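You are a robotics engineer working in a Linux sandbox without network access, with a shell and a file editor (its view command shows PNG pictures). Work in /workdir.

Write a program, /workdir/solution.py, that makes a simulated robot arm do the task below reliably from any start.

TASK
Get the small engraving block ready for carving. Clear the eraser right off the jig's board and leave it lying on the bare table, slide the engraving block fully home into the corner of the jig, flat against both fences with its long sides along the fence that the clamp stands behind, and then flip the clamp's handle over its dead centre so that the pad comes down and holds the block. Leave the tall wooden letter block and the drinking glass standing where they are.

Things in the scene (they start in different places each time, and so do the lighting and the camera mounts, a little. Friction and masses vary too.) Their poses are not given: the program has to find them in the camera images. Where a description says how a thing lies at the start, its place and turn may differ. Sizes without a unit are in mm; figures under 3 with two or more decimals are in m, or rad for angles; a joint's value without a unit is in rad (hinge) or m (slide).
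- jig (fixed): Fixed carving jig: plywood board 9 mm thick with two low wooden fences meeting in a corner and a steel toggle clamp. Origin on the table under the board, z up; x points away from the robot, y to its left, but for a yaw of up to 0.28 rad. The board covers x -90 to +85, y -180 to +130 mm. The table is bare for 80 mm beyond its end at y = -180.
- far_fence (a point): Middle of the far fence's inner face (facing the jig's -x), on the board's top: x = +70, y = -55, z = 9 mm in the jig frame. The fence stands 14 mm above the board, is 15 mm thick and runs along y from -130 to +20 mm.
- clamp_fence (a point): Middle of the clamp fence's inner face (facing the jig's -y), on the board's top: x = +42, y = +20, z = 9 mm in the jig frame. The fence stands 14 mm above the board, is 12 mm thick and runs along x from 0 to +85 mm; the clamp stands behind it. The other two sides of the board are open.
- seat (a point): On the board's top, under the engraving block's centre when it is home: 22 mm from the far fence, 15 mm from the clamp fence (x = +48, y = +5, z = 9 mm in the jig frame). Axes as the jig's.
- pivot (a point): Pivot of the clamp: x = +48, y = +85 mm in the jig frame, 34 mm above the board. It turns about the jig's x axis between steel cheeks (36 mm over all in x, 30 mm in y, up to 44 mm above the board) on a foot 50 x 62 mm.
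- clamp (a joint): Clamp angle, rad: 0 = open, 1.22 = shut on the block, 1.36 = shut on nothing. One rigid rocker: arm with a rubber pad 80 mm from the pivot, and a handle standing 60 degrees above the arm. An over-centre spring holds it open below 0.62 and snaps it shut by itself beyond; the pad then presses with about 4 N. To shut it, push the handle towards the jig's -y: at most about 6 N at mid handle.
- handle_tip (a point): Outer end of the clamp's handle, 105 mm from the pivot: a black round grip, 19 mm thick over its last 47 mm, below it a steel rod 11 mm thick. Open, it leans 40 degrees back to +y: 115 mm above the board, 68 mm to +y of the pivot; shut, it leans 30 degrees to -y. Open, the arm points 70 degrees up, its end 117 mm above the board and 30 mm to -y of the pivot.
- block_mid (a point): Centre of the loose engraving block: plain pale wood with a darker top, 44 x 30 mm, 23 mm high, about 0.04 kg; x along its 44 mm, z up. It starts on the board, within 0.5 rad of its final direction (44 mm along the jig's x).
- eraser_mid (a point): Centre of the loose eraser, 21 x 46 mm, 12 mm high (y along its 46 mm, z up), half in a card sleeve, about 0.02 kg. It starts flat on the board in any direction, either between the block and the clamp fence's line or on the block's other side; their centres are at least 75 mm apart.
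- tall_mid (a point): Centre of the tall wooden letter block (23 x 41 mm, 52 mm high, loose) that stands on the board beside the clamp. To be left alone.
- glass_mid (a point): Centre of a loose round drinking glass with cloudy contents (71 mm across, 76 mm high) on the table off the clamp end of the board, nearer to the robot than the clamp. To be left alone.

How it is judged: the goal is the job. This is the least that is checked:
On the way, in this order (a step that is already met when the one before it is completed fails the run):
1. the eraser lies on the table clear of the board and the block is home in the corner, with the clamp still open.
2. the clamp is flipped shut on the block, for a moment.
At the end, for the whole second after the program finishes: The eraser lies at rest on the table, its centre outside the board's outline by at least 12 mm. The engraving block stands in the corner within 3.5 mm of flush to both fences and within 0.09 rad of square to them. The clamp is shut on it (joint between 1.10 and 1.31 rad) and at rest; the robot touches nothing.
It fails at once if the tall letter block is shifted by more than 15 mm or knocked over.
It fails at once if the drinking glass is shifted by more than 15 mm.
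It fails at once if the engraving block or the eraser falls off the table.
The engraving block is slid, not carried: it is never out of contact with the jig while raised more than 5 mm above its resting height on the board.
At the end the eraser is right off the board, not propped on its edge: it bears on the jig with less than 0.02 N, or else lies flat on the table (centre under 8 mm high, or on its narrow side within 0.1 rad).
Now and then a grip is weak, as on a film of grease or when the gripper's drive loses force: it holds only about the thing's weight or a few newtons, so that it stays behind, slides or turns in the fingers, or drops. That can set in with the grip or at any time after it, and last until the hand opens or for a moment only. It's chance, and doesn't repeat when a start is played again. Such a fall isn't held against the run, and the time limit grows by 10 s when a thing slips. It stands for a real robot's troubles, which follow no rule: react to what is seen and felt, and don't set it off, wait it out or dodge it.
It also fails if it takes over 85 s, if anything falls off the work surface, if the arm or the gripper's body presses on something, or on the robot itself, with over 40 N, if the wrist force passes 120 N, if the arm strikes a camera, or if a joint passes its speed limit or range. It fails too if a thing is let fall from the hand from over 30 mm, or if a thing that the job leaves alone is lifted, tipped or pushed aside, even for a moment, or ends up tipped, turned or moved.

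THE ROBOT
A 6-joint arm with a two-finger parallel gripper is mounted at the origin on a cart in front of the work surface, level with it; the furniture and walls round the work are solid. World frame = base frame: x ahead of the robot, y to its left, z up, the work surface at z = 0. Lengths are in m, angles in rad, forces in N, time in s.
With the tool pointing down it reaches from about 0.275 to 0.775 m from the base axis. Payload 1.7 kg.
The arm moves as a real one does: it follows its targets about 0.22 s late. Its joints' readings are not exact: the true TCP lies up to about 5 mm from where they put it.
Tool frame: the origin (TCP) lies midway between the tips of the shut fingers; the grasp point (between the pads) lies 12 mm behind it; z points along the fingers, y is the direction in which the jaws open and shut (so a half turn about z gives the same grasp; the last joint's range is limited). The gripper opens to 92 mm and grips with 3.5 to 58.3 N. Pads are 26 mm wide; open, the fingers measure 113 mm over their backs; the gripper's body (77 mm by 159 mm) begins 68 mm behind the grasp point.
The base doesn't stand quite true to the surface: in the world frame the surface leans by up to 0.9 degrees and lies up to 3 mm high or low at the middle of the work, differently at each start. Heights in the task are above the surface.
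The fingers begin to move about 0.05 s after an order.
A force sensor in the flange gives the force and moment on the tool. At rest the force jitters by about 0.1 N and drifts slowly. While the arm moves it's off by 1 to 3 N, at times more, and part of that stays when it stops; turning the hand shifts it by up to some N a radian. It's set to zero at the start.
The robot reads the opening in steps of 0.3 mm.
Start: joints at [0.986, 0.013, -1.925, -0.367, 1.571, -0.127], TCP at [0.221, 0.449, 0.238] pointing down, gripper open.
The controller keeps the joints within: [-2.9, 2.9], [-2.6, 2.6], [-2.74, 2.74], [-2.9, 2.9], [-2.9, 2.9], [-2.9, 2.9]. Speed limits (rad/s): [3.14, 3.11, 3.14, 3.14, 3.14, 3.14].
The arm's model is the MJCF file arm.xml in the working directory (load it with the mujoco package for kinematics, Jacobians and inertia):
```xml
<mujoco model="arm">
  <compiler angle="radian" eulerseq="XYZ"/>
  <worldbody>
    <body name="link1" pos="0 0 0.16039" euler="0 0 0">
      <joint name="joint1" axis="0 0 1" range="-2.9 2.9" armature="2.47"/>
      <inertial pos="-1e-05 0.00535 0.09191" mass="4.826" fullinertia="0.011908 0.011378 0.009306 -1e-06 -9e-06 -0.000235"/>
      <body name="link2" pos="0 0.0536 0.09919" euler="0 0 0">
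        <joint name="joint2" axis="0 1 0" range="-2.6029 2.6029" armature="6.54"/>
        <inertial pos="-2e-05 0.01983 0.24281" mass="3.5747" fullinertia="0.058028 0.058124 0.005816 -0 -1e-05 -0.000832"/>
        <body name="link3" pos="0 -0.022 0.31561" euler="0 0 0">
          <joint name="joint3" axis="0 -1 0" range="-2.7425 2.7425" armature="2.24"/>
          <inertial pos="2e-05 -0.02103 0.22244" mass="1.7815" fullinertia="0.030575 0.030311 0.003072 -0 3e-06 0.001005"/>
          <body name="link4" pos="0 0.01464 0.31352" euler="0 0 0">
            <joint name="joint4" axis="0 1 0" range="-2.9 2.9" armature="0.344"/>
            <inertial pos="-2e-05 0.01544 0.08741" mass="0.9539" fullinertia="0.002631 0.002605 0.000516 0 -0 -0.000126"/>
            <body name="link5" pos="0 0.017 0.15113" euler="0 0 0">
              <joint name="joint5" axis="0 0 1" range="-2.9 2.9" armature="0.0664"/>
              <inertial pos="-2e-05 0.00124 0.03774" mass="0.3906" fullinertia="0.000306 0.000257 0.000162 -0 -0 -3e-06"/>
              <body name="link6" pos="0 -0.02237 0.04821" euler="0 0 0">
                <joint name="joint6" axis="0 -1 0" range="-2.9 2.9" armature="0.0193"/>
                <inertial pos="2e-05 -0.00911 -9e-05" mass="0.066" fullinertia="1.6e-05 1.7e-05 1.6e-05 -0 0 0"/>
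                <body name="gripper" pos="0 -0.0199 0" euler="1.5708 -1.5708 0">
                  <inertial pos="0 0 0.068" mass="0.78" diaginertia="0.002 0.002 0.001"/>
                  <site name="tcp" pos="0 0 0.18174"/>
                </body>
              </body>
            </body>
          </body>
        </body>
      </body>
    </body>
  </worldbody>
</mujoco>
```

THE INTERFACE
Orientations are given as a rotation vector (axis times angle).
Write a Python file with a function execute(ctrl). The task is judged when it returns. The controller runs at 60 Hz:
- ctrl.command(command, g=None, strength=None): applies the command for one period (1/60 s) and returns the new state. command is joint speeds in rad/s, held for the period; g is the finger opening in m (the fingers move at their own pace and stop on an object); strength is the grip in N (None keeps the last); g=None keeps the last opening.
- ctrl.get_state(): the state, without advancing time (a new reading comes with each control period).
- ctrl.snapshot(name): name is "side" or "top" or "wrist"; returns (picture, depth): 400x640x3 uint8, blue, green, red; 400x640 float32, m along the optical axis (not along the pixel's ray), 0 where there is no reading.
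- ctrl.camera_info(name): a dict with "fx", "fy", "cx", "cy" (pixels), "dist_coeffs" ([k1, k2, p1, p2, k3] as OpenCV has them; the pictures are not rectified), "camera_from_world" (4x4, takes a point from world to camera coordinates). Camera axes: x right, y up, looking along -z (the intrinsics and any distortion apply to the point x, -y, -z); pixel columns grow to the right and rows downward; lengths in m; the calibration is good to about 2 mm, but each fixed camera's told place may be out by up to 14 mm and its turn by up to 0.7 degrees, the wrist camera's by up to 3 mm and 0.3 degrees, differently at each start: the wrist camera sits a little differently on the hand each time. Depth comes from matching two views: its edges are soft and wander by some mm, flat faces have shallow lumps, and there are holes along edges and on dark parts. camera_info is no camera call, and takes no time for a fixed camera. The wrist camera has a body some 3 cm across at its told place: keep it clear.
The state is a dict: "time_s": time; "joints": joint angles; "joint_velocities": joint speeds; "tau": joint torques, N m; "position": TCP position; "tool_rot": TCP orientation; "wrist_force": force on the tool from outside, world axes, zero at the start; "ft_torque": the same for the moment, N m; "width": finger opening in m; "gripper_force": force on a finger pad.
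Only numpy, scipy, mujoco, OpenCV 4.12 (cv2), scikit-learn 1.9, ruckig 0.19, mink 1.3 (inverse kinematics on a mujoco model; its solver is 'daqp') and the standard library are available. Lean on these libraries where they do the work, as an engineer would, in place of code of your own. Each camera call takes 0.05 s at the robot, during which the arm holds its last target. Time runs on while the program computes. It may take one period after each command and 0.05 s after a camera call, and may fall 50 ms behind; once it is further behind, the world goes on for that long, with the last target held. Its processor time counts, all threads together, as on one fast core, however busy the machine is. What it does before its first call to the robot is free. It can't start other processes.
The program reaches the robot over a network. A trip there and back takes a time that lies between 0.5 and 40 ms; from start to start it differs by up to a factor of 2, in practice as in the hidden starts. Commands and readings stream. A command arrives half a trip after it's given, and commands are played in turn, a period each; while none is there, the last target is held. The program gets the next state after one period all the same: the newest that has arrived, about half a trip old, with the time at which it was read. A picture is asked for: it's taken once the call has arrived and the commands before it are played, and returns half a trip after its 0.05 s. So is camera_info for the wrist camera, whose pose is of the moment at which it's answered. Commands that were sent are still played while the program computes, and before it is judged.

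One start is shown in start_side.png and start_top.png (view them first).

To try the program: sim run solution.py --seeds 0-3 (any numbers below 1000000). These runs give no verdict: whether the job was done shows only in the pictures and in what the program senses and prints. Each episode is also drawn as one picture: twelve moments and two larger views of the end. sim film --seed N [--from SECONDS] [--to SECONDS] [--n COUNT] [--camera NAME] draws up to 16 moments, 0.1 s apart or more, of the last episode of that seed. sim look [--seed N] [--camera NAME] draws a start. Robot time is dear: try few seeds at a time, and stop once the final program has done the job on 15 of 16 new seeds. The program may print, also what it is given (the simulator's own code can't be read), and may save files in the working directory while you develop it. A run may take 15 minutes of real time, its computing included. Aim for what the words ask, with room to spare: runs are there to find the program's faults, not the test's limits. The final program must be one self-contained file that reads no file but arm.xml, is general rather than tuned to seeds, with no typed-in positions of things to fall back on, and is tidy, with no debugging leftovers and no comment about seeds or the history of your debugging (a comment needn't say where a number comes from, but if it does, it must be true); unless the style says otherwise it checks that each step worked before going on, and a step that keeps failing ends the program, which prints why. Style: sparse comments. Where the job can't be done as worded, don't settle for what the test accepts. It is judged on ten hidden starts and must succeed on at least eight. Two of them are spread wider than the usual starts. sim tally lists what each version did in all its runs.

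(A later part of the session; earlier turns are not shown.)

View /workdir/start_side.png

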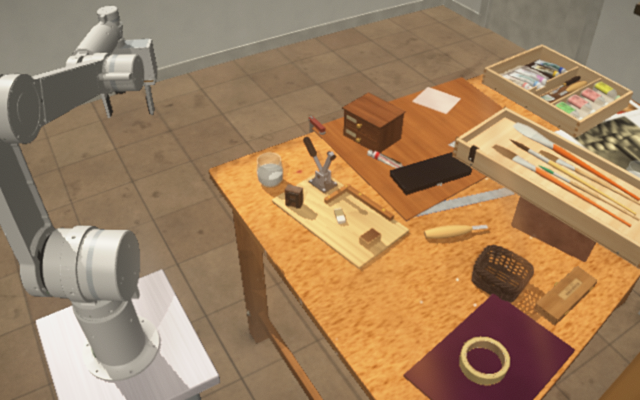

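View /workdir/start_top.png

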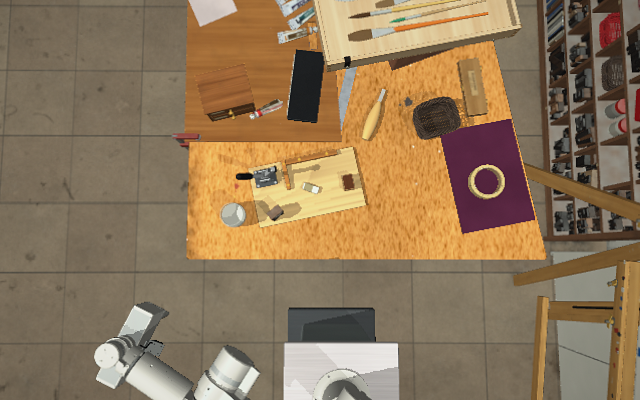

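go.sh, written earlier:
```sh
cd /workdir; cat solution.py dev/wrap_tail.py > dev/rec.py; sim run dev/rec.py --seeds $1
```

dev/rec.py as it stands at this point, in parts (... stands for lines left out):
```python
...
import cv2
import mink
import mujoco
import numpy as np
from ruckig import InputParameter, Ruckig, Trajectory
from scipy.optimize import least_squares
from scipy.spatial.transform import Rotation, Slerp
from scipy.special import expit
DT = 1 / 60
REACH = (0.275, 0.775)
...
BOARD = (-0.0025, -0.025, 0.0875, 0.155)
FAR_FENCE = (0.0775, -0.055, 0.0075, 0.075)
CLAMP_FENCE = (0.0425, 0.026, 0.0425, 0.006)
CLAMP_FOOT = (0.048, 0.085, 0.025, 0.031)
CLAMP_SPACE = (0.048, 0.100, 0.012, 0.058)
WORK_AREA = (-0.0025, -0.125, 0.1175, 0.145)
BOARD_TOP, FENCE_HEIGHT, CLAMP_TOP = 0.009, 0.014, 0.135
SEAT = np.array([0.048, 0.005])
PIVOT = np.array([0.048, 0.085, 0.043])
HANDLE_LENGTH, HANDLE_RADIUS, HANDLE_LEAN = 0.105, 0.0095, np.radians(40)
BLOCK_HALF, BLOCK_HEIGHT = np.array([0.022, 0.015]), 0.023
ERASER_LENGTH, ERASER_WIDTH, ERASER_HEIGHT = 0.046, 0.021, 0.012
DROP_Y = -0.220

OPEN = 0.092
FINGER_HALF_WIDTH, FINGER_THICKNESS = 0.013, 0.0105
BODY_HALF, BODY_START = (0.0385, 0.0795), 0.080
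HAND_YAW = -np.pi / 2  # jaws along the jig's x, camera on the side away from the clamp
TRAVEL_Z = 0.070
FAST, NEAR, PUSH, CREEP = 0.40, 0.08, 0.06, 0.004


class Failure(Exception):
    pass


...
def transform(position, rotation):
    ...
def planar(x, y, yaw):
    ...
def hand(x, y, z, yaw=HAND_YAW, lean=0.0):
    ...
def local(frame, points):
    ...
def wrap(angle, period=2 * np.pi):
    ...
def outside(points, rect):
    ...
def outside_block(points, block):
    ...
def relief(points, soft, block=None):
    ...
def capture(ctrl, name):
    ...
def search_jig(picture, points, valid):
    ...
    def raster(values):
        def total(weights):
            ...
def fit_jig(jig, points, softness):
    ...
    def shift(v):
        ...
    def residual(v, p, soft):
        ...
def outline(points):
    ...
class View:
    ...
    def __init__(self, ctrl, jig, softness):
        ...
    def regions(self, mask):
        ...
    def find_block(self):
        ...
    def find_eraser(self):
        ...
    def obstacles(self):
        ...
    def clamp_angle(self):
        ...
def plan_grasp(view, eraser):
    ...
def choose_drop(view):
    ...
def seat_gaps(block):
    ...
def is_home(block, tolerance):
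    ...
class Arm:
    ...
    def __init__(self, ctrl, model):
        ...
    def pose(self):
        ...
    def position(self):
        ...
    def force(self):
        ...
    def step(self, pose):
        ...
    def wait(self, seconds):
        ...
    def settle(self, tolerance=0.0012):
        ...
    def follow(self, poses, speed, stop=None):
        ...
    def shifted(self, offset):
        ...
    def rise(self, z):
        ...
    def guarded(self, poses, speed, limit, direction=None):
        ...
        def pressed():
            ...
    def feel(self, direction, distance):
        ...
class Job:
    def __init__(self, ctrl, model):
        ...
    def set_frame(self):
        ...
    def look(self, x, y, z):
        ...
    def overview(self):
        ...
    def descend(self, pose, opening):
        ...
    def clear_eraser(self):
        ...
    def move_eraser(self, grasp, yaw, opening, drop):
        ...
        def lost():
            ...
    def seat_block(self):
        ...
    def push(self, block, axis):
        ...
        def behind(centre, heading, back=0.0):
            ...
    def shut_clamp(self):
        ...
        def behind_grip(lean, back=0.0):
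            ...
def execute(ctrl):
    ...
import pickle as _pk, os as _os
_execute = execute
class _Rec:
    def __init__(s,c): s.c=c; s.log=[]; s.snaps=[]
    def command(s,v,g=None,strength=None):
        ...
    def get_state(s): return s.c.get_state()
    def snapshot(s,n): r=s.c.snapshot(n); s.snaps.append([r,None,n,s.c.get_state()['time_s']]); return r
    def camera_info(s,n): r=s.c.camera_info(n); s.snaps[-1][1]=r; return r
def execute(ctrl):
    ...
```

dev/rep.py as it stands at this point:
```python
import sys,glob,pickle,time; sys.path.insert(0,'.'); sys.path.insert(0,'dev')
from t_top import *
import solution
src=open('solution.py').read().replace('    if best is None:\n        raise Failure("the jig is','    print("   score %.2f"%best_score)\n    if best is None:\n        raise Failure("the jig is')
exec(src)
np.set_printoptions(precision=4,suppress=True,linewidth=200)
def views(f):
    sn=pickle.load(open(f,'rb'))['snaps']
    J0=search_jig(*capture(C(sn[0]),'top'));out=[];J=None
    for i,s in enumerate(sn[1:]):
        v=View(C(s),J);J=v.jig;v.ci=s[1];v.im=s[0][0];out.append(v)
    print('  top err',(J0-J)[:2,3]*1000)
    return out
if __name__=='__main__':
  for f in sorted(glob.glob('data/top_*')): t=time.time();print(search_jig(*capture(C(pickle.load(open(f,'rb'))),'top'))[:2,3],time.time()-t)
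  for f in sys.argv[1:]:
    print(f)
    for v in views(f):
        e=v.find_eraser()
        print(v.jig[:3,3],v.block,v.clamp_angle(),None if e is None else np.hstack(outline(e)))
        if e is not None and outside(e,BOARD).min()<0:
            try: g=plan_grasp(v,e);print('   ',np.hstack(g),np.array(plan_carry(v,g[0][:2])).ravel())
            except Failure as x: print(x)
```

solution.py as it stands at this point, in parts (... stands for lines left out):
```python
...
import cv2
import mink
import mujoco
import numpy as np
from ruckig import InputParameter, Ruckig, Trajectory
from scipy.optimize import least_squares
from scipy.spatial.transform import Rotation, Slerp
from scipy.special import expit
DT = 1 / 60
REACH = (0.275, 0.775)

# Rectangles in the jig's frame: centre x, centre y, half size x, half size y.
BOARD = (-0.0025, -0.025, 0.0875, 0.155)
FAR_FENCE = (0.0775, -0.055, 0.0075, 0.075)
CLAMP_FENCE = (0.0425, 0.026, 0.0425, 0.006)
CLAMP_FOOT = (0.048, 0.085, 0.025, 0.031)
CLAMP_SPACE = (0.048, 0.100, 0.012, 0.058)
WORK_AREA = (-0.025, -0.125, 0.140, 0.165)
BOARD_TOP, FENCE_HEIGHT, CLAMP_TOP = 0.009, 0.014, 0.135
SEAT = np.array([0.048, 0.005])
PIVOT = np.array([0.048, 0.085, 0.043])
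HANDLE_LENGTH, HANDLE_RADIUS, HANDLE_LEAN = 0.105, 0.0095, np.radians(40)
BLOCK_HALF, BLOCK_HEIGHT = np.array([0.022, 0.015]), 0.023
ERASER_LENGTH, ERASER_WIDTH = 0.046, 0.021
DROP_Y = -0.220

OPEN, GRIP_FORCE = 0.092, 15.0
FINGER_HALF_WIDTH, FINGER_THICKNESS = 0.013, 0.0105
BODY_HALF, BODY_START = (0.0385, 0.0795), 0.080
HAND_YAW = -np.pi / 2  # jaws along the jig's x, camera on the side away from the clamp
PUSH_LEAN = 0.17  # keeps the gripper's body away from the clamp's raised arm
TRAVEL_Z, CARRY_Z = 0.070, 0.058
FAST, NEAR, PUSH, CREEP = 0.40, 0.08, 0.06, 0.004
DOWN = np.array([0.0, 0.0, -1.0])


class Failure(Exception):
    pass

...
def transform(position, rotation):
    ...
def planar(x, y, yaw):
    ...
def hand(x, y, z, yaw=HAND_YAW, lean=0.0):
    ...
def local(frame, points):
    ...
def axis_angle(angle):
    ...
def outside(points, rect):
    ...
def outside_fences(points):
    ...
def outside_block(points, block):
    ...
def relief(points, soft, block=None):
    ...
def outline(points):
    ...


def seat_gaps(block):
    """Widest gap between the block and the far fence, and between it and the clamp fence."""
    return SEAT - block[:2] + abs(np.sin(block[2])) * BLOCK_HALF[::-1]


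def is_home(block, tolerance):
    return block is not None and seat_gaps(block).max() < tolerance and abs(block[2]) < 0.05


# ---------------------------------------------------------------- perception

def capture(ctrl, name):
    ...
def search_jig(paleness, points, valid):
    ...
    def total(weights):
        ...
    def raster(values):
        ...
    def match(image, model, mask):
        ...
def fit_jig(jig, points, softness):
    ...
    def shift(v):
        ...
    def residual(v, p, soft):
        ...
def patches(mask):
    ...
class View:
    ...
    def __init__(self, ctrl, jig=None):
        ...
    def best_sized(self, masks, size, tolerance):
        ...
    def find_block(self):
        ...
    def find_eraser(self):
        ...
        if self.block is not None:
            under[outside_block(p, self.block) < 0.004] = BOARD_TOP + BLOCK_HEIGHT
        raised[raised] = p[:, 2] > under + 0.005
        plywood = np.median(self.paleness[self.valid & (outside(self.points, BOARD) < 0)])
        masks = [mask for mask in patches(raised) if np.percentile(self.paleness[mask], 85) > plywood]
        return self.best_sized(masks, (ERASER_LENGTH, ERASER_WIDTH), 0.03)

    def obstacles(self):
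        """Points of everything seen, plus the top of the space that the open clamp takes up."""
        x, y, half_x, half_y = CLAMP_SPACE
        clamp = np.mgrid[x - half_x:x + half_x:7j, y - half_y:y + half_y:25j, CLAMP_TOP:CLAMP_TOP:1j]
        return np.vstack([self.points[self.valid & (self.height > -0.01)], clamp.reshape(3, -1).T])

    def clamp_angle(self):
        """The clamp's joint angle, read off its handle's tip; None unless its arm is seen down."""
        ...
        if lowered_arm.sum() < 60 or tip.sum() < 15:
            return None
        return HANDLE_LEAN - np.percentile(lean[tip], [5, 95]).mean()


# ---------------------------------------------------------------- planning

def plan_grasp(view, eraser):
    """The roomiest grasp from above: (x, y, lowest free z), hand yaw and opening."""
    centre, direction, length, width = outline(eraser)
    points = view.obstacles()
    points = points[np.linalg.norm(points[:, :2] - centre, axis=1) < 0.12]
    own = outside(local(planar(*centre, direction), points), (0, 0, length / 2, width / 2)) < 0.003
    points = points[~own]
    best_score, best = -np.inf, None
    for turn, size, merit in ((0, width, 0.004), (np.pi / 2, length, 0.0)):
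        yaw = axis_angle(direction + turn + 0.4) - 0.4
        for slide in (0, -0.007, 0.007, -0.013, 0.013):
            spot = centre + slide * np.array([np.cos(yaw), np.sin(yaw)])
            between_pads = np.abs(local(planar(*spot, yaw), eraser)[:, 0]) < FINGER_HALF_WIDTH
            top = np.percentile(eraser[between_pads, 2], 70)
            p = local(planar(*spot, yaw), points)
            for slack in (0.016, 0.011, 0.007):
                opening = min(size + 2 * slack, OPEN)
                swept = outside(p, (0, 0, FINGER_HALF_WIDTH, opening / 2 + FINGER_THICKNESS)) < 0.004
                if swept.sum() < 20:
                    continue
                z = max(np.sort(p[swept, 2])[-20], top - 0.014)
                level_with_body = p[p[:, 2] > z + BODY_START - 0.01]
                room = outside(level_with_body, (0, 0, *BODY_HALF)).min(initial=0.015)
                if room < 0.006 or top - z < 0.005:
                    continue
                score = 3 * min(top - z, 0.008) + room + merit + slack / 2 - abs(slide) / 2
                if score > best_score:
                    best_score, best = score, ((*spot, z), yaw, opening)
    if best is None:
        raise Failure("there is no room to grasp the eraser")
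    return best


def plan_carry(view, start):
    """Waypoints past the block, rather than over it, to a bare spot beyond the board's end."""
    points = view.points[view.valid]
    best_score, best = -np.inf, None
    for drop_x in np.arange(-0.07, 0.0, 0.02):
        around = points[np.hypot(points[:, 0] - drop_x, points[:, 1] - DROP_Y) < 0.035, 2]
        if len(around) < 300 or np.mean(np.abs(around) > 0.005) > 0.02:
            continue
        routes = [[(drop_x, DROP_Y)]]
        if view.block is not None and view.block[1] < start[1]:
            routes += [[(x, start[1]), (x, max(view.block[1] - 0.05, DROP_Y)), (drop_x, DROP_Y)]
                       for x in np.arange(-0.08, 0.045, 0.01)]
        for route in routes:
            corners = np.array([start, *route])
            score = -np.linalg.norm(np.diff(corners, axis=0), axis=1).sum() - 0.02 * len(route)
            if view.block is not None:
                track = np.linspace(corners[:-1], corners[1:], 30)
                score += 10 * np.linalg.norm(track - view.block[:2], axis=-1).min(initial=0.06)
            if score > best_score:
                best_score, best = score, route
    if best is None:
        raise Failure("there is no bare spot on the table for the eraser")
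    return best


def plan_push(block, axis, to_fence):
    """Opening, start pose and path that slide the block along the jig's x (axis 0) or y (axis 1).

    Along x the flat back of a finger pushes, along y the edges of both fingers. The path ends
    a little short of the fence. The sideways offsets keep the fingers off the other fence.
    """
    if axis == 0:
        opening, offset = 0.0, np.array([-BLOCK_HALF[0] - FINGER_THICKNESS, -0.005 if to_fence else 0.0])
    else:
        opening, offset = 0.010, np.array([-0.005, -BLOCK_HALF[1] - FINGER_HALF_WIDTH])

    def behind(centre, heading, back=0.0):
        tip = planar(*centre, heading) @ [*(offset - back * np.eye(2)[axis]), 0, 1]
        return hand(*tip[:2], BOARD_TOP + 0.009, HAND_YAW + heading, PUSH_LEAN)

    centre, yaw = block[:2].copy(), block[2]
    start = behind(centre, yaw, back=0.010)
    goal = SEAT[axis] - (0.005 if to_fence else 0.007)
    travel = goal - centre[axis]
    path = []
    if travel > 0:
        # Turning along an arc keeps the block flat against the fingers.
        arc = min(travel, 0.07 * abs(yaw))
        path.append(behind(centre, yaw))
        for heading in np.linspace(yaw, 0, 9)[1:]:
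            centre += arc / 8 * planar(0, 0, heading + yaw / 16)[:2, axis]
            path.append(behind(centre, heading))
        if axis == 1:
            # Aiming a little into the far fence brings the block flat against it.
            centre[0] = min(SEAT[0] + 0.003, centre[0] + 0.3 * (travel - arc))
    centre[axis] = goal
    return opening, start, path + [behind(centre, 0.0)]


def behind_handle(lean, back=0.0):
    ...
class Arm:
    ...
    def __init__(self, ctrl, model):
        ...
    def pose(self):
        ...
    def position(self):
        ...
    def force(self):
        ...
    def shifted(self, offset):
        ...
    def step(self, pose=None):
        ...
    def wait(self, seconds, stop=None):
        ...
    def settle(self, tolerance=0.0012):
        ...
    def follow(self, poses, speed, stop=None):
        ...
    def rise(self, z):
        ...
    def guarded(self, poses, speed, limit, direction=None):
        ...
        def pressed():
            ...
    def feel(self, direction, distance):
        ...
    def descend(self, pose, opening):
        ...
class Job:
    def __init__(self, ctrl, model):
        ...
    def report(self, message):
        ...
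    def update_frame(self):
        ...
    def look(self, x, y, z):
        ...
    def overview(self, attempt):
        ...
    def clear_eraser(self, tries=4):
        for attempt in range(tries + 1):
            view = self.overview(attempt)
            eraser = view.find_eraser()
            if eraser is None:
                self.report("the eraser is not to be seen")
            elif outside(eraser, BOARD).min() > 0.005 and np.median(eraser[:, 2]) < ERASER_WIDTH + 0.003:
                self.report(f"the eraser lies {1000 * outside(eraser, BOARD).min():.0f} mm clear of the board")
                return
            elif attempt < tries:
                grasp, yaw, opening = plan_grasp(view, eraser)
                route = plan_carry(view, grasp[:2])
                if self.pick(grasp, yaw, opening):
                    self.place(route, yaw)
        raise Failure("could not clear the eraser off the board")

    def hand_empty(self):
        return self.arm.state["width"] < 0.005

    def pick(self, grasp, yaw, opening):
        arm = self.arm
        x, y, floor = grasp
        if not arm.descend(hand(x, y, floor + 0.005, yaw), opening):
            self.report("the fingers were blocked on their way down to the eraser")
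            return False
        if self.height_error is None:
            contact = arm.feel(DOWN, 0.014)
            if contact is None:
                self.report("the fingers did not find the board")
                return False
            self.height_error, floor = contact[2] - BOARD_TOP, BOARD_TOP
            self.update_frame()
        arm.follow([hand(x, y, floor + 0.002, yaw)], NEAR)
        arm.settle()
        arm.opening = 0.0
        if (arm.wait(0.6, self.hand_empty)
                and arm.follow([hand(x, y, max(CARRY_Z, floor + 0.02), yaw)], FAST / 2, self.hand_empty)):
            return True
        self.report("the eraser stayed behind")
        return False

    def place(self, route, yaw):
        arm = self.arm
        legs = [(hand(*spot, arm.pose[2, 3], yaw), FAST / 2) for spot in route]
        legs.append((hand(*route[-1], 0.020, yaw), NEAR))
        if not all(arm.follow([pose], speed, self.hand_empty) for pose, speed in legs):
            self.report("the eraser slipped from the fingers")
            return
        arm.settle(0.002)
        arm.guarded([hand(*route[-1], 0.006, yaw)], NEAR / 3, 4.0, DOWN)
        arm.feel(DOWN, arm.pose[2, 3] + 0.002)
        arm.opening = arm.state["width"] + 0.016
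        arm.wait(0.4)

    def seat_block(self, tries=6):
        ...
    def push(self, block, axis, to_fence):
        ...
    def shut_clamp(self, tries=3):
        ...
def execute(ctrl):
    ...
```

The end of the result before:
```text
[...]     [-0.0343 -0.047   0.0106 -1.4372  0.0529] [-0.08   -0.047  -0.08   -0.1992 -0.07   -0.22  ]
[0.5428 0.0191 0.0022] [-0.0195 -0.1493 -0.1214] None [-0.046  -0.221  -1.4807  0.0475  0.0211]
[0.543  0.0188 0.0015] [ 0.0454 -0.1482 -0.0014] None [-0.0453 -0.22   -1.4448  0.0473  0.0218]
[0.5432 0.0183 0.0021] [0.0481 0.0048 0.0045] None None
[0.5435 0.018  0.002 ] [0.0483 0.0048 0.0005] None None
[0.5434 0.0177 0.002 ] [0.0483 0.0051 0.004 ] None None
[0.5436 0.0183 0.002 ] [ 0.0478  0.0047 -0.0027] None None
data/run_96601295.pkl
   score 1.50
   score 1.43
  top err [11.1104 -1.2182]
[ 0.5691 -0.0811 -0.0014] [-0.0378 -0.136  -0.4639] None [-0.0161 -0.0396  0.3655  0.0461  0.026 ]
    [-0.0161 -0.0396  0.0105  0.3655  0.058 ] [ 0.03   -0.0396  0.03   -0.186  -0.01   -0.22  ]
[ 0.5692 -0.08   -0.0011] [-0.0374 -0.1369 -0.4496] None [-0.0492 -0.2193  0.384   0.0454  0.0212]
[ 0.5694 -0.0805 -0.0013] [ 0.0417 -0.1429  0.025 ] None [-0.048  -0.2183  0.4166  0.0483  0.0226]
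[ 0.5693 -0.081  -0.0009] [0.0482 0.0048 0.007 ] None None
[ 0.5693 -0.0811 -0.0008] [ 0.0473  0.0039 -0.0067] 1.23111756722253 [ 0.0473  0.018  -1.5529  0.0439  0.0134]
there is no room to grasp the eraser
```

```bash
cd /workdir; sh dev/go.sh 100-103
```

```text
seed 100: ran (41.69 s, 0.98 s of it while the program computed)
  peaks (forces smoothed over 0.04 s; joint_speed as a share of its limit): {'wrist_N': 15.11, 'joint_speed': 0.64}
  printed:
     18.4 s: the eraser lies 18 mm clear of the board
     18.4 s: pushing the block along x, gaps 46.4 and 57.5 mm
     24.5 s: pushing the block along y, gaps 7.8 and 40.1 mm
     31.7 s: the block is home, gaps 0.3 and 0.3 mm
     40.2 s: the clamp is shut at 1.22 rad, gaps 0.3 and 0.1 mm
    Done.
    /workdir/data/run_98906112.pkl
seed 101: ran (41.95 s, 0.97 s of it while the program computed)
  peaks (forces smoothed over 0.04 s; joint_speed as a share of its limit): {'wrist_N': 14.64, 'joint_speed': 0.51}
  printed:
     16.9 s: the eraser lies 19 mm clear of the board
     16.9 s: pushing the block along x, gaps 41.5 and 152.9 mm
     22.9 s: pushing the block along y, gaps 7.0 and 149.9 mm
     31.9 s: the block is home, gaps 0.3 and 0.1 mm
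     40.5 s: the clamp is shut at 1.22 rad, gaps 0.5 and 1.1 mm
    Done.
    /workdir/data/run_98009062.pkl
seed 102: ran (45.19 s, 1.13 s of it while the program computed)
  peaks (forces smoothed over 0.04 s; joint_speed as a share of its limit): {'wrist_N': 12.13, 'joint_speed': 0.63}
  printed:
     19.5 s: the eraser lies 19 mm clear of the board
     19.5 s: pushing the block along x, gaps 39.0 and 150.6 mm
     25.5 s: pushing the block along y, gaps 7.2 and 148.3 mm
     35.2 s: the block is home, gaps 0.4 and 0.2 mm
     43.7 s: the clamp is shut at 1.22 rad, gaps 0.1 and 0.6 mm
    Done.
    /workdir/data/run_98554639.pkl
seed 103: ran (41.06 s, 1.43 s of it while the program computed)
  peaks (forces smoothed over 0.04 s; joint_speed as a share of its limit): {'wrist_N': 12.62, 'joint_speed': 0.56}
  printed:
     16.9 s: the eraser lies 23 mm clear of the board
     16.9 s: pushing the block along x, gaps 50.8 and 62.2 mm
     23.0 s: pushing the block along y, gaps 10.2 and 56.5 mm
     31.0 s: the block is home, gaps 0.9 and -0.6 mm
     39.6 s: the clamp is shut at 1.22 rad, gaps -0.0 and -0.0 mm
    Done.
    /workdir/data/run_96950261.pkl
seed 100 drawn, picture: /workdir/pics/film_18_100.png
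seed 101 drawn, picture: /workdir/pics/film_18_101.png
seed 102 drawn, picture: /workdir/pics/film_18_102.png
seed 103 drawn, picture: /workdir/pics/film_18_103.png
4 run
```

View /workdir/pics/film_18_103.png

```bash
cd /workdir; export OPENBLAS_NUM_THREADS=1; cat > dev/audit.py <<'E'
import sys; sys.path.insert(0,'dev')
from rep import *
import rep
rep.print=lambda *a:None
def audit(f):
    vs=views(f);L=pickle.load(open(f,'rb'))['log'];J=vs[0].jig
    P=local(J,L[:,1:4]);out=[]
    for v in (vs[0],vs[-1]):
        p=v.points[v.valid];t=p[(p[:,0]<0)&(p[:,0]>-.11)&(p[:,1]>.03)&(p[:,1]<.13)&(abs(p[:,2]-.061)<.003)]
        out.append(np.median(t,0)[:2]*1e3 if len(t)>50 else None)
    F=L[:,4:7]-np.array([np.median(L[max(0,i-90):i+90,4:7],0) for i in range(len(L))]);n=np.linalg.norm(F,axis=1)
    ev=[];last=-9
    for i in np.where(n>5)[0]:
        if L[i,0]-last>1: ev.append('%.1fs:%.0fN'%(L[i,0],n[i:i+40].max()))
        last=L[i,0]
    push=(L[:,7]<.0115)&(P[:,2]<.03)
    sys.stdout.write(f'{f} tall {out} min tip z in pushes {P[push,2].min()*1e3:.1f} maxq6 {abs(L[:,14]).max():.2f} {ev}\n')
    return vs
ims=[]
for f in sys.argv[1:]:
    vs=audit(f);ims.append(np.vstack([vs[0].im[:330,170:470],cv2.resize(vs[-2].im[130:280,245:395],None,fx=2,fy=2,interpolation=2),cv2.resize(vs[-1].im[130:280,245:395],None,fx=2,fy=2,interpolation=2)]))
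while len(ims)>6 and len(ims)%6: ims.append(ims[0]*0)
cv2.imwrite('data/v.png',np.vstack([np.hstack(ims[i:i+6]) for i in range(0,len(ims),6)]))
E
python dev/audit.py data/run_{98906112,98009062,98554639,96950261}.pkl
```

View /workdir/data/v.png

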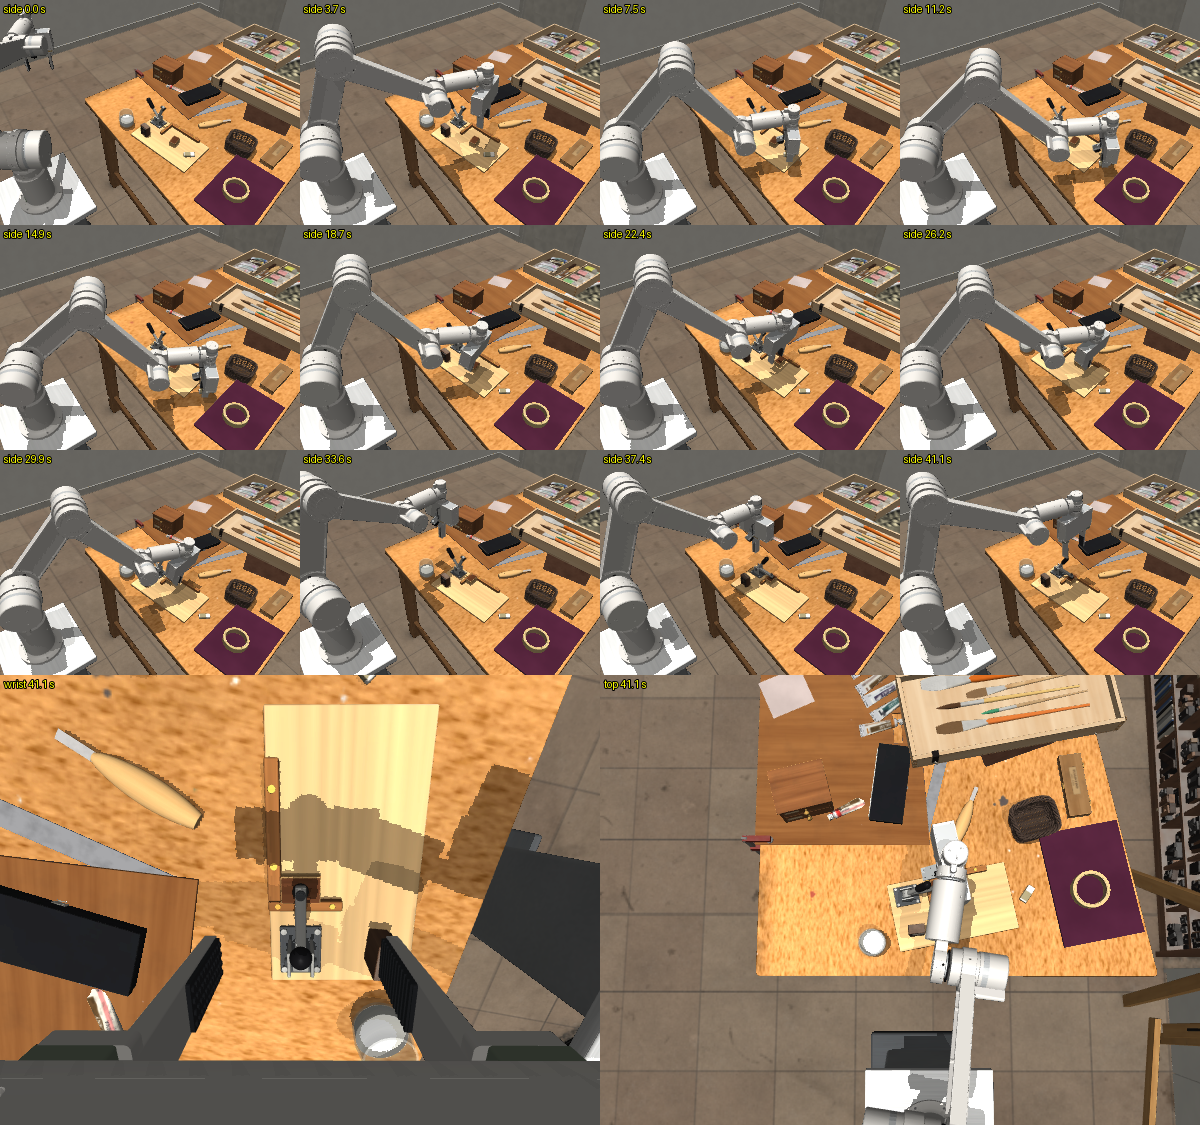

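```text
data/run_98906112.pkl tall [array([-53.2741,  85.3068]), None] min tip z in pushes 16.5 maxq6 1.75 ['9.2s:16N', '15.1s:6N', '29.9s:6N', '36.2s:6N']
data/run_98009062.pkl tall [array([-62.2732,  92.909 ]), None] min tip z in pushes 16.1 maxq6 1.64 ['0.8s:6N', '8.0s:16N', '14.5s:6N', '30.2s:5N']
data/run_98554639.pkl tall [array([-51.2123,  95.4092]), None] min tip z in pushes 18.5 maxq6 1.68 ['8.6s:13N', '33.4s:5N', '39.6s:5N']
data/run_96950261.pkl tall [array([-43.8307,  77.494 ]), None] min tip z in pushes 17.2 maxq6 1.21 ['7.8s:13N', '14.5s:8N', '35.2s:8N']
```

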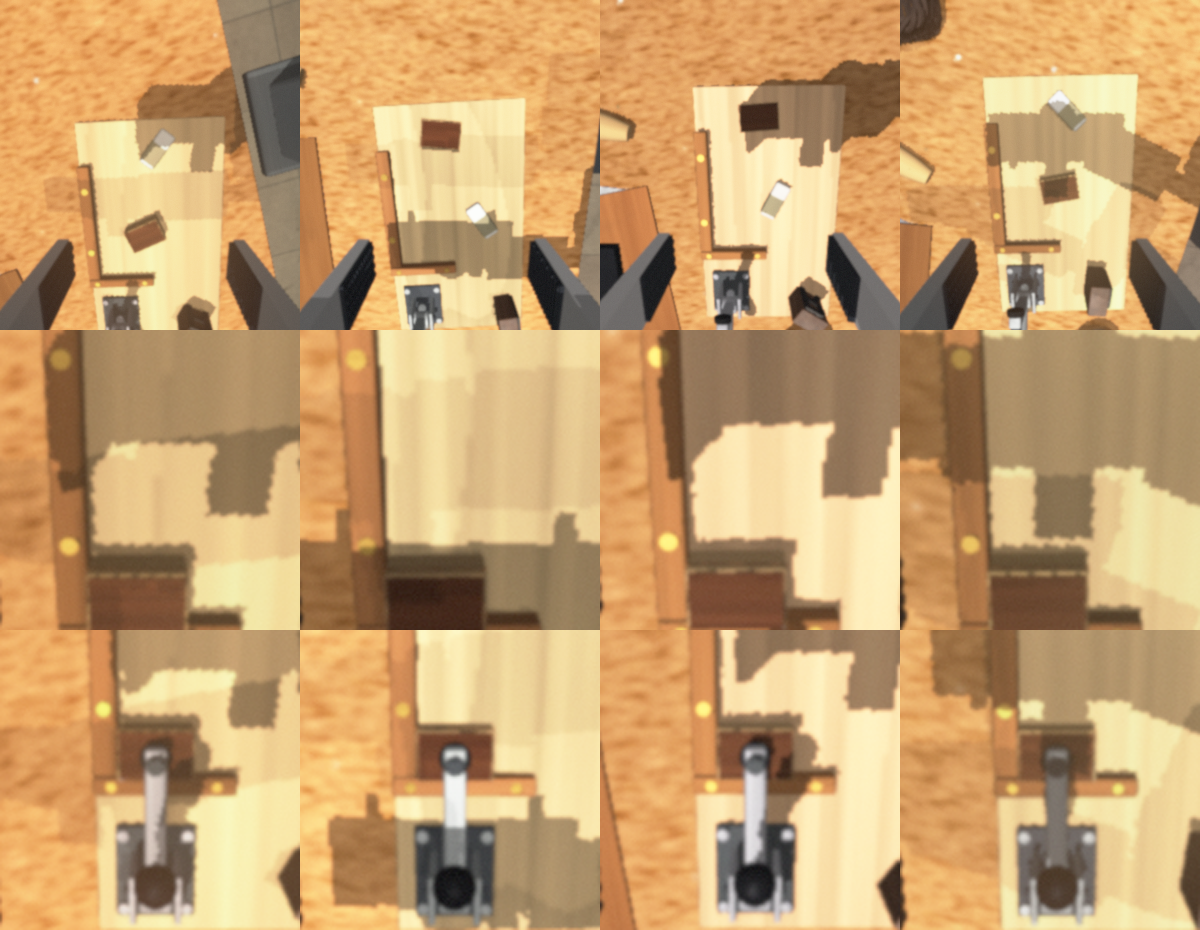

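```bash
cd /workdir; cat > dev/inject_tail.py <<'E'

_cmd=_Rec.command
def _command(s,v,g=None,strength=None):
    st=s.c.get_state()
    if not hasattr(s,'n'): s.n=0; s.t=None; s.ydrop=[-0.182,-0.10,-0.165,-0.195][int(s.snaps[0][0][0].sum())%4]
    job=_jobs[-1]; p=job.arm.position
    if s.t is None and g==0.0 and st['gripper_force']>5 and p[2]>0.05 and p[1]<s.ydrop:
        s.t=st['time_s']; print('INJECTED drop at',p.round(3))
    if s.t is not None and st['time_s']<s.t+0.25: g=0.035
    return _cmd(s,v,g,strength)
_Rec.command=_command
_jobs=[];_init=Job.__init__
def _i(s,*a): _jobs.append(s); _init(s,*a)
Job.__init__=_i
E
cat > dev/goi.sh <<'E'
cd /workdir; cat solution.py dev/wrap_tail.py dev/inject_tail.py | sed 's/min(SEAT\[0\] + 0.003,/min(SEAT[0] - 0.006,/' > dev/inj.py; sim run dev/inj.py --seeds $1
E
sh dev/goi.sh 104-107
```

```text
seed 104: ran (55.0 s, 1.48 s of it while the program computed)
  peaks (forces smoothed over 0.04 s; joint_speed as a share of its limit): {'wrist_N': 10.74, 'joint_speed': 0.51}
  printed:
    INJECTED drop at [-0.011 -0.183  0.058]
     10.9 s: the eraser slipped from the fingers
     23.8 s: the eraser lies 18 mm clear of the board
     23.8 s: pushing the block along x, gaps 81.4 and 47.8 mm
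     30.6 s: pushing the block along y, gaps 7.6 and 46.9 mm
     38.1 s: pushing the block along x, gaps 6.9 and -0.0 mm
     45.0 s: the block is home, gaps 0.3 and 1.3 mm
     53.5 s: the clamp is shut at 1.22 rad, gaps 0.1 and 2.1 mm
    Done.
    /workdir/data/run_101221412.pkl
seed 105: ran (59.73 s, 1.2 s of it while the program computed)
  peaks (forces smoothed over 0.04 s; joint_speed as a share of its limit): {'wrist_N': 18.51, 'joint_speed': 0.64}
  printed:
    INJECTED drop at [-0.079 -0.183  0.06 ]
     12.2 s: the eraser slipped from the fingers
     26.2 s: the eraser lies 19 mm clear of the board
     26.2 s: pushing the block along x, gaps 64.0 and 149.4 mm
     32.6 s: pushing the block along y, gaps 9.5 and 148.0 mm
     42.1 s: pushing the block along x, gaps 6.0 and 0.5 mm
     49.7 s: the block is home, gaps 0.7 and 0.5 mm
     58.2 s: the clamp is shut at 1.22 rad, gaps 0.7 and 1.1 mm
    Done.
    /workdir/data/run_95116920.pkl
seed 106: ran (45.74 s, 1.16 s of it while the program computed)
  peaks (forces smoothed over 0.04 s; joint_speed as a share of its limit): {'wrist_N': 17.3, 'joint_speed': 0.65}
  printed:
    INJECTED drop at [-0.031 -0.185  0.06 ]
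     12.0 s: the eraser slipped from the fingers
     14.4 s: the eraser lies 58 mm clear of the board
     14.4 s: pushing the block along x, gaps 44.2 and 63.4 mm
     20.5 s: pushing the block along y, gaps 7.8 and 60.3 mm
     28.7 s: pushing the block along x, gaps 6.2 and 1.0 mm
     35.7 s: the block is home, gaps -0.0 and 0.8 mm
     44.2 s: the clamp is shut at 1.23 rad, gaps -0.1 and 0.7 mm
    Done.
    /workdir/data/run_95611960.pkl
seed 107: ran (48.08 s, 1.05 s of it while the program computed)
  peaks (forces smoothed over 0.04 s; joint_speed as a share of its limit): {'wrist_N': 11.41, 'joint_speed': 0.63}
  printed:
    INJECTED drop at [ 0.009 -0.195  0.055]
     12.5 s: the eraser slipped from the fingers
     15.2 s: the eraser lies 31 mm clear of the board
     15.2 s: pushing the block along x, gaps 100.5 and 148.8 mm
     22.1 s: pushing the block along y, gaps 8.1 and 128.4 mm
     31.0 s: pushing the block along x, gaps 6.0 and 0.1 mm
     37.9 s: the block is home, gaps 0.3 and 0.1 mm
     46.7 s: the clamp is shut at 1.22 rad, gaps 1.1 and 0.3 mm
    Done.
    /workdir/data/run_86551923.pkl
seed 104 drawn, picture: /workdir/pics/film_22_104.png
seed 105 drawn, picture: /workdir/pics/film_22_105.png
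seed 106 drawn, picture: /workdir/pics/film_22_106.png
seed 107 drawn, picture: /workdir/pics/film_22_107.png
4 run
```

```bash
cd /workdir; python - <<'E'
s=open('solution.py').read()
def rep(a,b):
    global s
    assert s.count(a)==1,a
    s=s.replace(a,b)
rep("WORK_AREA = (-0.025, -0.125, 0.140, 0.165)","WORK_AREA = (-0.035, -0.130, 0.135, 0.170)")
rep("DROP_Y = -0.220","BARE_TO_Y, DROP_Y = -0.260, -0.220")
rep("TRAVEL_Z, CARRY_Z = 0.070, 0.058\nFAST, NEAR, PUSH, CREEP = 0.40, 0.08, 0.06, 0.004","TRAVEL_Z = 0.070\nFAST, CARRY, NEAR, PUSH, CREEP = 0.40, 0.11, 0.08, 0.06, 0.004")
rep('''    def obstacles(self):
        """Points of everything seen, plus the top of the space that the open clamp takes up."""
''','''    def obstacles(self, eraser):
        """Points of everything but the eraser, plus the top of the space the open clamp takes up."""
        centre, direction, length, width = outline(eraser)
        p = self.points[self.valid & (self.height > -0.01) & (outside(self.points, BOARD) < 0.2)]
        p = p[outside(local(planar(*centre, direction), p), (0, 0, length / 2, width / 2)) > 0.003]
''')
rep("np.vstack([self.points[self.valid & (self.height > -0.01)], clamp.reshape(3, -1).T])","np.vstack([p, clamp.reshape(3, -1).T])")
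rep("def plan_grasp(view, eraser):","def plan_grasp(eraser, obstacles):")
rep('''    points = view.obstacles()
    points = points[np.linalg.norm(points[:, :2] - centre, axis=1) < 0.12]
    own = outside(local(planar(*centre, direction), points), (0, 0, length / 2, width / 2)) < 0.003
    points = points[~own]
''','''    points = obstacles[np.linalg.norm(obstacles[:, :2] - centre, axis=1) < 0.12]
''')
rep('''def plan_carry(view, start):''','''def plan_route(view, start):''')
rep('''def plan_push(''','''def carry_height(obstacles, corners, yaw):
    """The lowest fingertip height at which load and gripper's body clear everything on the way."""
    raised = obstacles[obstacles[:, 2] > BOARD_TOP + 0.005]
    z = BOARD_TOP + 0.016
    for spot in np.linspace(corners[:-1], corners[1:], 16).reshape(-1, 2):
        p = local(planar(*spot, yaw), raised)
        under_load = p[np.hypot(p[:, 0], p[:, 1]) < 0.04, 2]
        under_body = p[outside(p, (0, 0, *BODY_HALF)) < 0.01, 2]
        z = max(z, under_load.max(initial=0) + 0.014, under_body.max(initial=0) + 0.008 - BODY_START)
    return min(z, TRAVEL_Z)


def plan_push(''')
rep("-0.005 if to_fence else 0.0","-0.004 if to_fence else 0.0")
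rep('''def is_home(''','''def is_cleared(eraser):
    """Whether the eraser lies on the bare table, clear of the board."""
    return (outside(eraser, BOARD).min() > 0.005 and eraser[:, 1].min() > BARE_TO_Y
            and np.median(eraser[:, 2]) < ERASER_WIDTH + 0.003)


def is_home(''')
rep("elif outside(eraser, BOARD).min() > 0.005 and np.median(eraser[:, 2]) < ERASER_WIDTH + 0.003:","elif is_cleared(eraser):")
rep('''                grasp, yaw, opening = plan_grasp(view, eraser)
                route = plan_carry(view, grasp[:2])
                if self.pick(grasp, yaw, opening):
''','''                obstacles = view.obstacles(eraser)
                grasp, yaw, opening = plan_grasp(eraser, obstacles)
                route = plan_route(view, grasp[:2])
                height = carry_height(obstacles, np.array([grasp[:2], *route]), yaw)
                if self.pick(grasp, yaw, opening, height):
''')
rep("def pick(self, grasp, yaw, opening):","def pick(self, grasp, yaw, opening, height):")
rep("max(CARRY_Z, floor + 0.02), yaw)], FAST / 2,","max(height, floor + 0.012), yaw)], CARRY,")
rep("yaw), FAST / 2) for spot in route]","yaw), CARRY) for spot in route]")
rep('''        legs = [(hand(*spot, arm.pose[2, 3], yaw), CARRY) for spot in route]
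        legs.append((hand(*route[-1], 0.020, yaw), NEAR))
        if not all(arm.follow([pose], speed, self.hand_empty) for pose, speed in legs):
''','''        stops = [hand(*spot, arm.pose[2, 3], yaw) for spot in route] + [hand(*route[-1], 0.020, yaw)]
        if not all(arm.follow([pose], CARRY, self.hand_empty) for pose in stops):
''')
open('solution.py','w').write(s)
s=open('dev/rep.py').read()
s=s.replace("g=plan_grasp(v,e);print('   ',np.hstack(g),np.array(plan_carry(v,g[0][:2])).ravel())","t=time.time();o=v.obstacles(e);g=plan_grasp(e,o);r=plan_route(v,g[0][:2]);print('   PLAN',np.hstack(g),np.array(r).ravel(),carry_height(o,np.array([g[0][:2],*r]),g[1]),'%.2fs'%(time.time()-t))")
s=s.replace("outside(e,BOARD).min()<0","not is_cleared(e) and v.clamp_angle() is None")
open('dev/rep.py','w').write(s)
E
export OPENBLAS_NUM_THREADS=1; python dev/rep.py data/run_*.pkl | grep -E -B1 "PLAN|there is"
cat > dev/reach.py <<'E'
import sys; sys.path.insert(0,'.')
from solution import *
m=mujoco.MjModel.from_xml_path('arm.xml')
class F:
    def __init__(s): s.q=np.array([0.986,0.013,-1.925,-0.367,1.571,-0.127]);s.v=0;s.qm=0;s.e=0;s.a=None
    def get_state(s): return dict(joints=s.q)
    def command(s,v,g=None,strength=None):
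        s.q=s.q+v*DT;s.v=max(s.v,abs(v).max());s.qm=max(s.qm,abs(s.q[5]))
        s.e=max(s.e,np.linalg.norm(s.a.config.get_transform_frame_to_world('tcp','site').translation()-s.a.target[:3,3]));return {}
for J in [(.61,.16,-.28),(.61,.16,.28),(.61,-.13,.28),(.47,-.13,-.28),(.47,.16,-.28),(.47,0,-.28)]:
    f=F();a=Arm(f,m);f.a=a;a.frame=planar(*J)
    for p in [hand(0,-.08,.2),hand(.02,-.03,.07,1.17),hand(0,-.08,.2),hand(-.05,-.03,.07,-1.97),hand(-.07,-.22,.02,-1.97),hand(0,-.08,.2),hand(-.09,-.03,.07,HAND_YAW-.5,.17),hand(-.09,-.03,.018,HAND_YAW-.5,.17),hand(.04,-.04,.1),hand(.04,-.04,.173),hand(.048,.182,.173,0),behind_handle(.7,.015),hand(.048,0,.19)]:
        a.follow([p],FAST)
    print(J,'vmax %.2f q6 %.2f err mm %.1f'%(f.v,f.qm,f.e*1e3))
E
python dev/reach.py
```

```text
[ 0.5476  0.1226 -0.0003] [-0.0318 -0.0394 -0.0786] None [-0.0137 -0.1342 -1.4883  0.0454  0.0221]
   PLAN [-0.0137 -0.1342  0.0109 -1.4883  0.0541] [-0.01 -0.22] 0.025 0.06s
[0.5476 0.1229 0.0002] [-0.0313 -0.0401 -0.0738] None [-0.0126 -0.2043 -1.5577  0.044   0.021 ]
   PLAN [-0.0126 -0.2043  0.0018 -1.5577  0.053 ] [-0.07 -0.22] 0.025 0.05s
--
[ 0.5983  0.1301 -0.0022] [-0.0451 -0.1331  0.4937] None [-0.024  -0.0534  0.708   0.047   0.0231]
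   PLAN [-0.024  -0.0534  0.0107  0.708   0.0551] [ 0.02   -0.0534  0.02   -0.1831 -0.01   -0.22  ] 0.04210530697307563 0.08s
--
[0.5728 0.0633 0.0047] [-0.0275 -0.0542  0.4753] None [-0.0104 -0.1405  0.8386  0.046   0.0215]
   PLAN [-0.0104 -0.1405  0.0108  0.8386  0.0535] [-0.01 -0.22] 0.025 0.05s
--
[0.5426 0.0183 0.0018] [-0.0187 -0.1492 -0.107 ] None [-0.0343 -0.047  -1.4372  0.0475  0.0209]
   PLAN [-0.0343 -0.047   0.0106 -1.4372  0.0529] [-0.08   -0.047  -0.08   -0.1992 -0.07   -0.22  ] 0.04368223086322826 0.14s
--
[0.5062 0.0467 0.0046] [-0.0157 -0.1438  0.0564] None [-0.03   -0.051  -0.8116  0.0464  0.0215]
   PLAN [-0.03   -0.051   0.0105 -0.8116  0.0535] [-0.08   -0.051  -0.08   -0.1938 -0.07   -0.22  ] 0.02803657446708082 0.06s
[0.5059 0.0476 0.0049] [-0.0153 -0.1438  0.0544] None [-0.0793 -0.2017 -0.6691  0.0462  0.0221]
   PLAN [-0.0793 -0.2017  0.0042  0.9017  0.0782] [-0.01 -0.22] 0.025 0.05s
--
[0.5458 0.0642 0.003 ] [ 0.007  -0.0526 -0.3007] None [-0.0347 -0.1484  0.224   0.046   0.0207]
   PLAN [-0.0347 -0.1484  0.0107  0.224   0.0527] [-0.03 -0.22] 0.025 0.07s
[0.5455 0.0646 0.0032] [ 0.0079 -0.0525 -0.2733] None [-0.0247 -0.2516  0.1787  0.0462  0.0213]
   PLAN [-0.0247 -0.2516  0.0019  0.1787  0.0533] [-0.07 -0.22] 0.025 0.06s
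--
[ 0.5691 -0.0811 -0.0014] [-0.0378 -0.136  -0.4639] None [-0.0161 -0.0396  0.3655  0.0461  0.026 ]
   PLAN [-0.0161 -0.0396  0.0105  0.3655  0.058 ] [ 0.03   -0.0396  0.03   -0.186  -0.01   -0.22  ] 0.06300000000000001 0.12s
--
[ 0.5528 -0.0395 -0.0031] [-0.     -0.0531  0.187 ] None [-0.01   -0.1405 -0.7936  0.0469  0.0216]
   PLAN [-0.01   -0.1405  0.0106 -0.7936  0.0536] [-0.01 -0.22] 0.025 0.08s
--
[ 0.5537  0.1347 -0.0015] [ 0.008  -0.1452 -0.1443] None [-0.0363 -0.0361 -1.0005  0.0481  0.0207]
   PLAN [-0.0363 -0.0361  0.0104 -1.0005  0.0527] [-0.07 -0.22] 0.039244258109990104 0.08s
--
[ 0.5761  0.0703 -0.0039] [ 0.009  -0.1449  0.0703] None [-0.0107 -0.0447  1.141   0.0473  0.0225]
   PLAN [-0.0107 -0.0447  0.0105  1.141   0.0545] [-0.05   -0.0447 -0.05   -0.1949 -0.05   -0.22  ] 0.04767059762216584 0.06s
--
[ 0.5337  0.0315 -0.0002] [ 0.0075 -0.0432  0.3996] None [-0.0102 -0.1456  0.8546  0.047   0.0217]
   PLAN [-0.0102 -0.1456  0.0107  0.8546  0.0537] [-0.01 -0.22] 0.025 0.05s
(0.61, 0.16, -0.28) vmax 1.76 q6 2.49 err mm 0.1
(0.61, 0.16, 0.28) vmax 1.75 q6 1.81 err mm 0.1
(0.61, -0.13, 0.28) vmax 1.75 q6 1.78 err mm 0.1
(0.47, -0.13, -0.28) vmax 1.73 q6 1.77 err mm 0.1
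(0.47, 0.16, -0.28) vmax 2.19 q6 2.54 err mm 0.2
(0.47, 0, -0.28) vmax 1.97 q6 2.09 err mm 0.1
```

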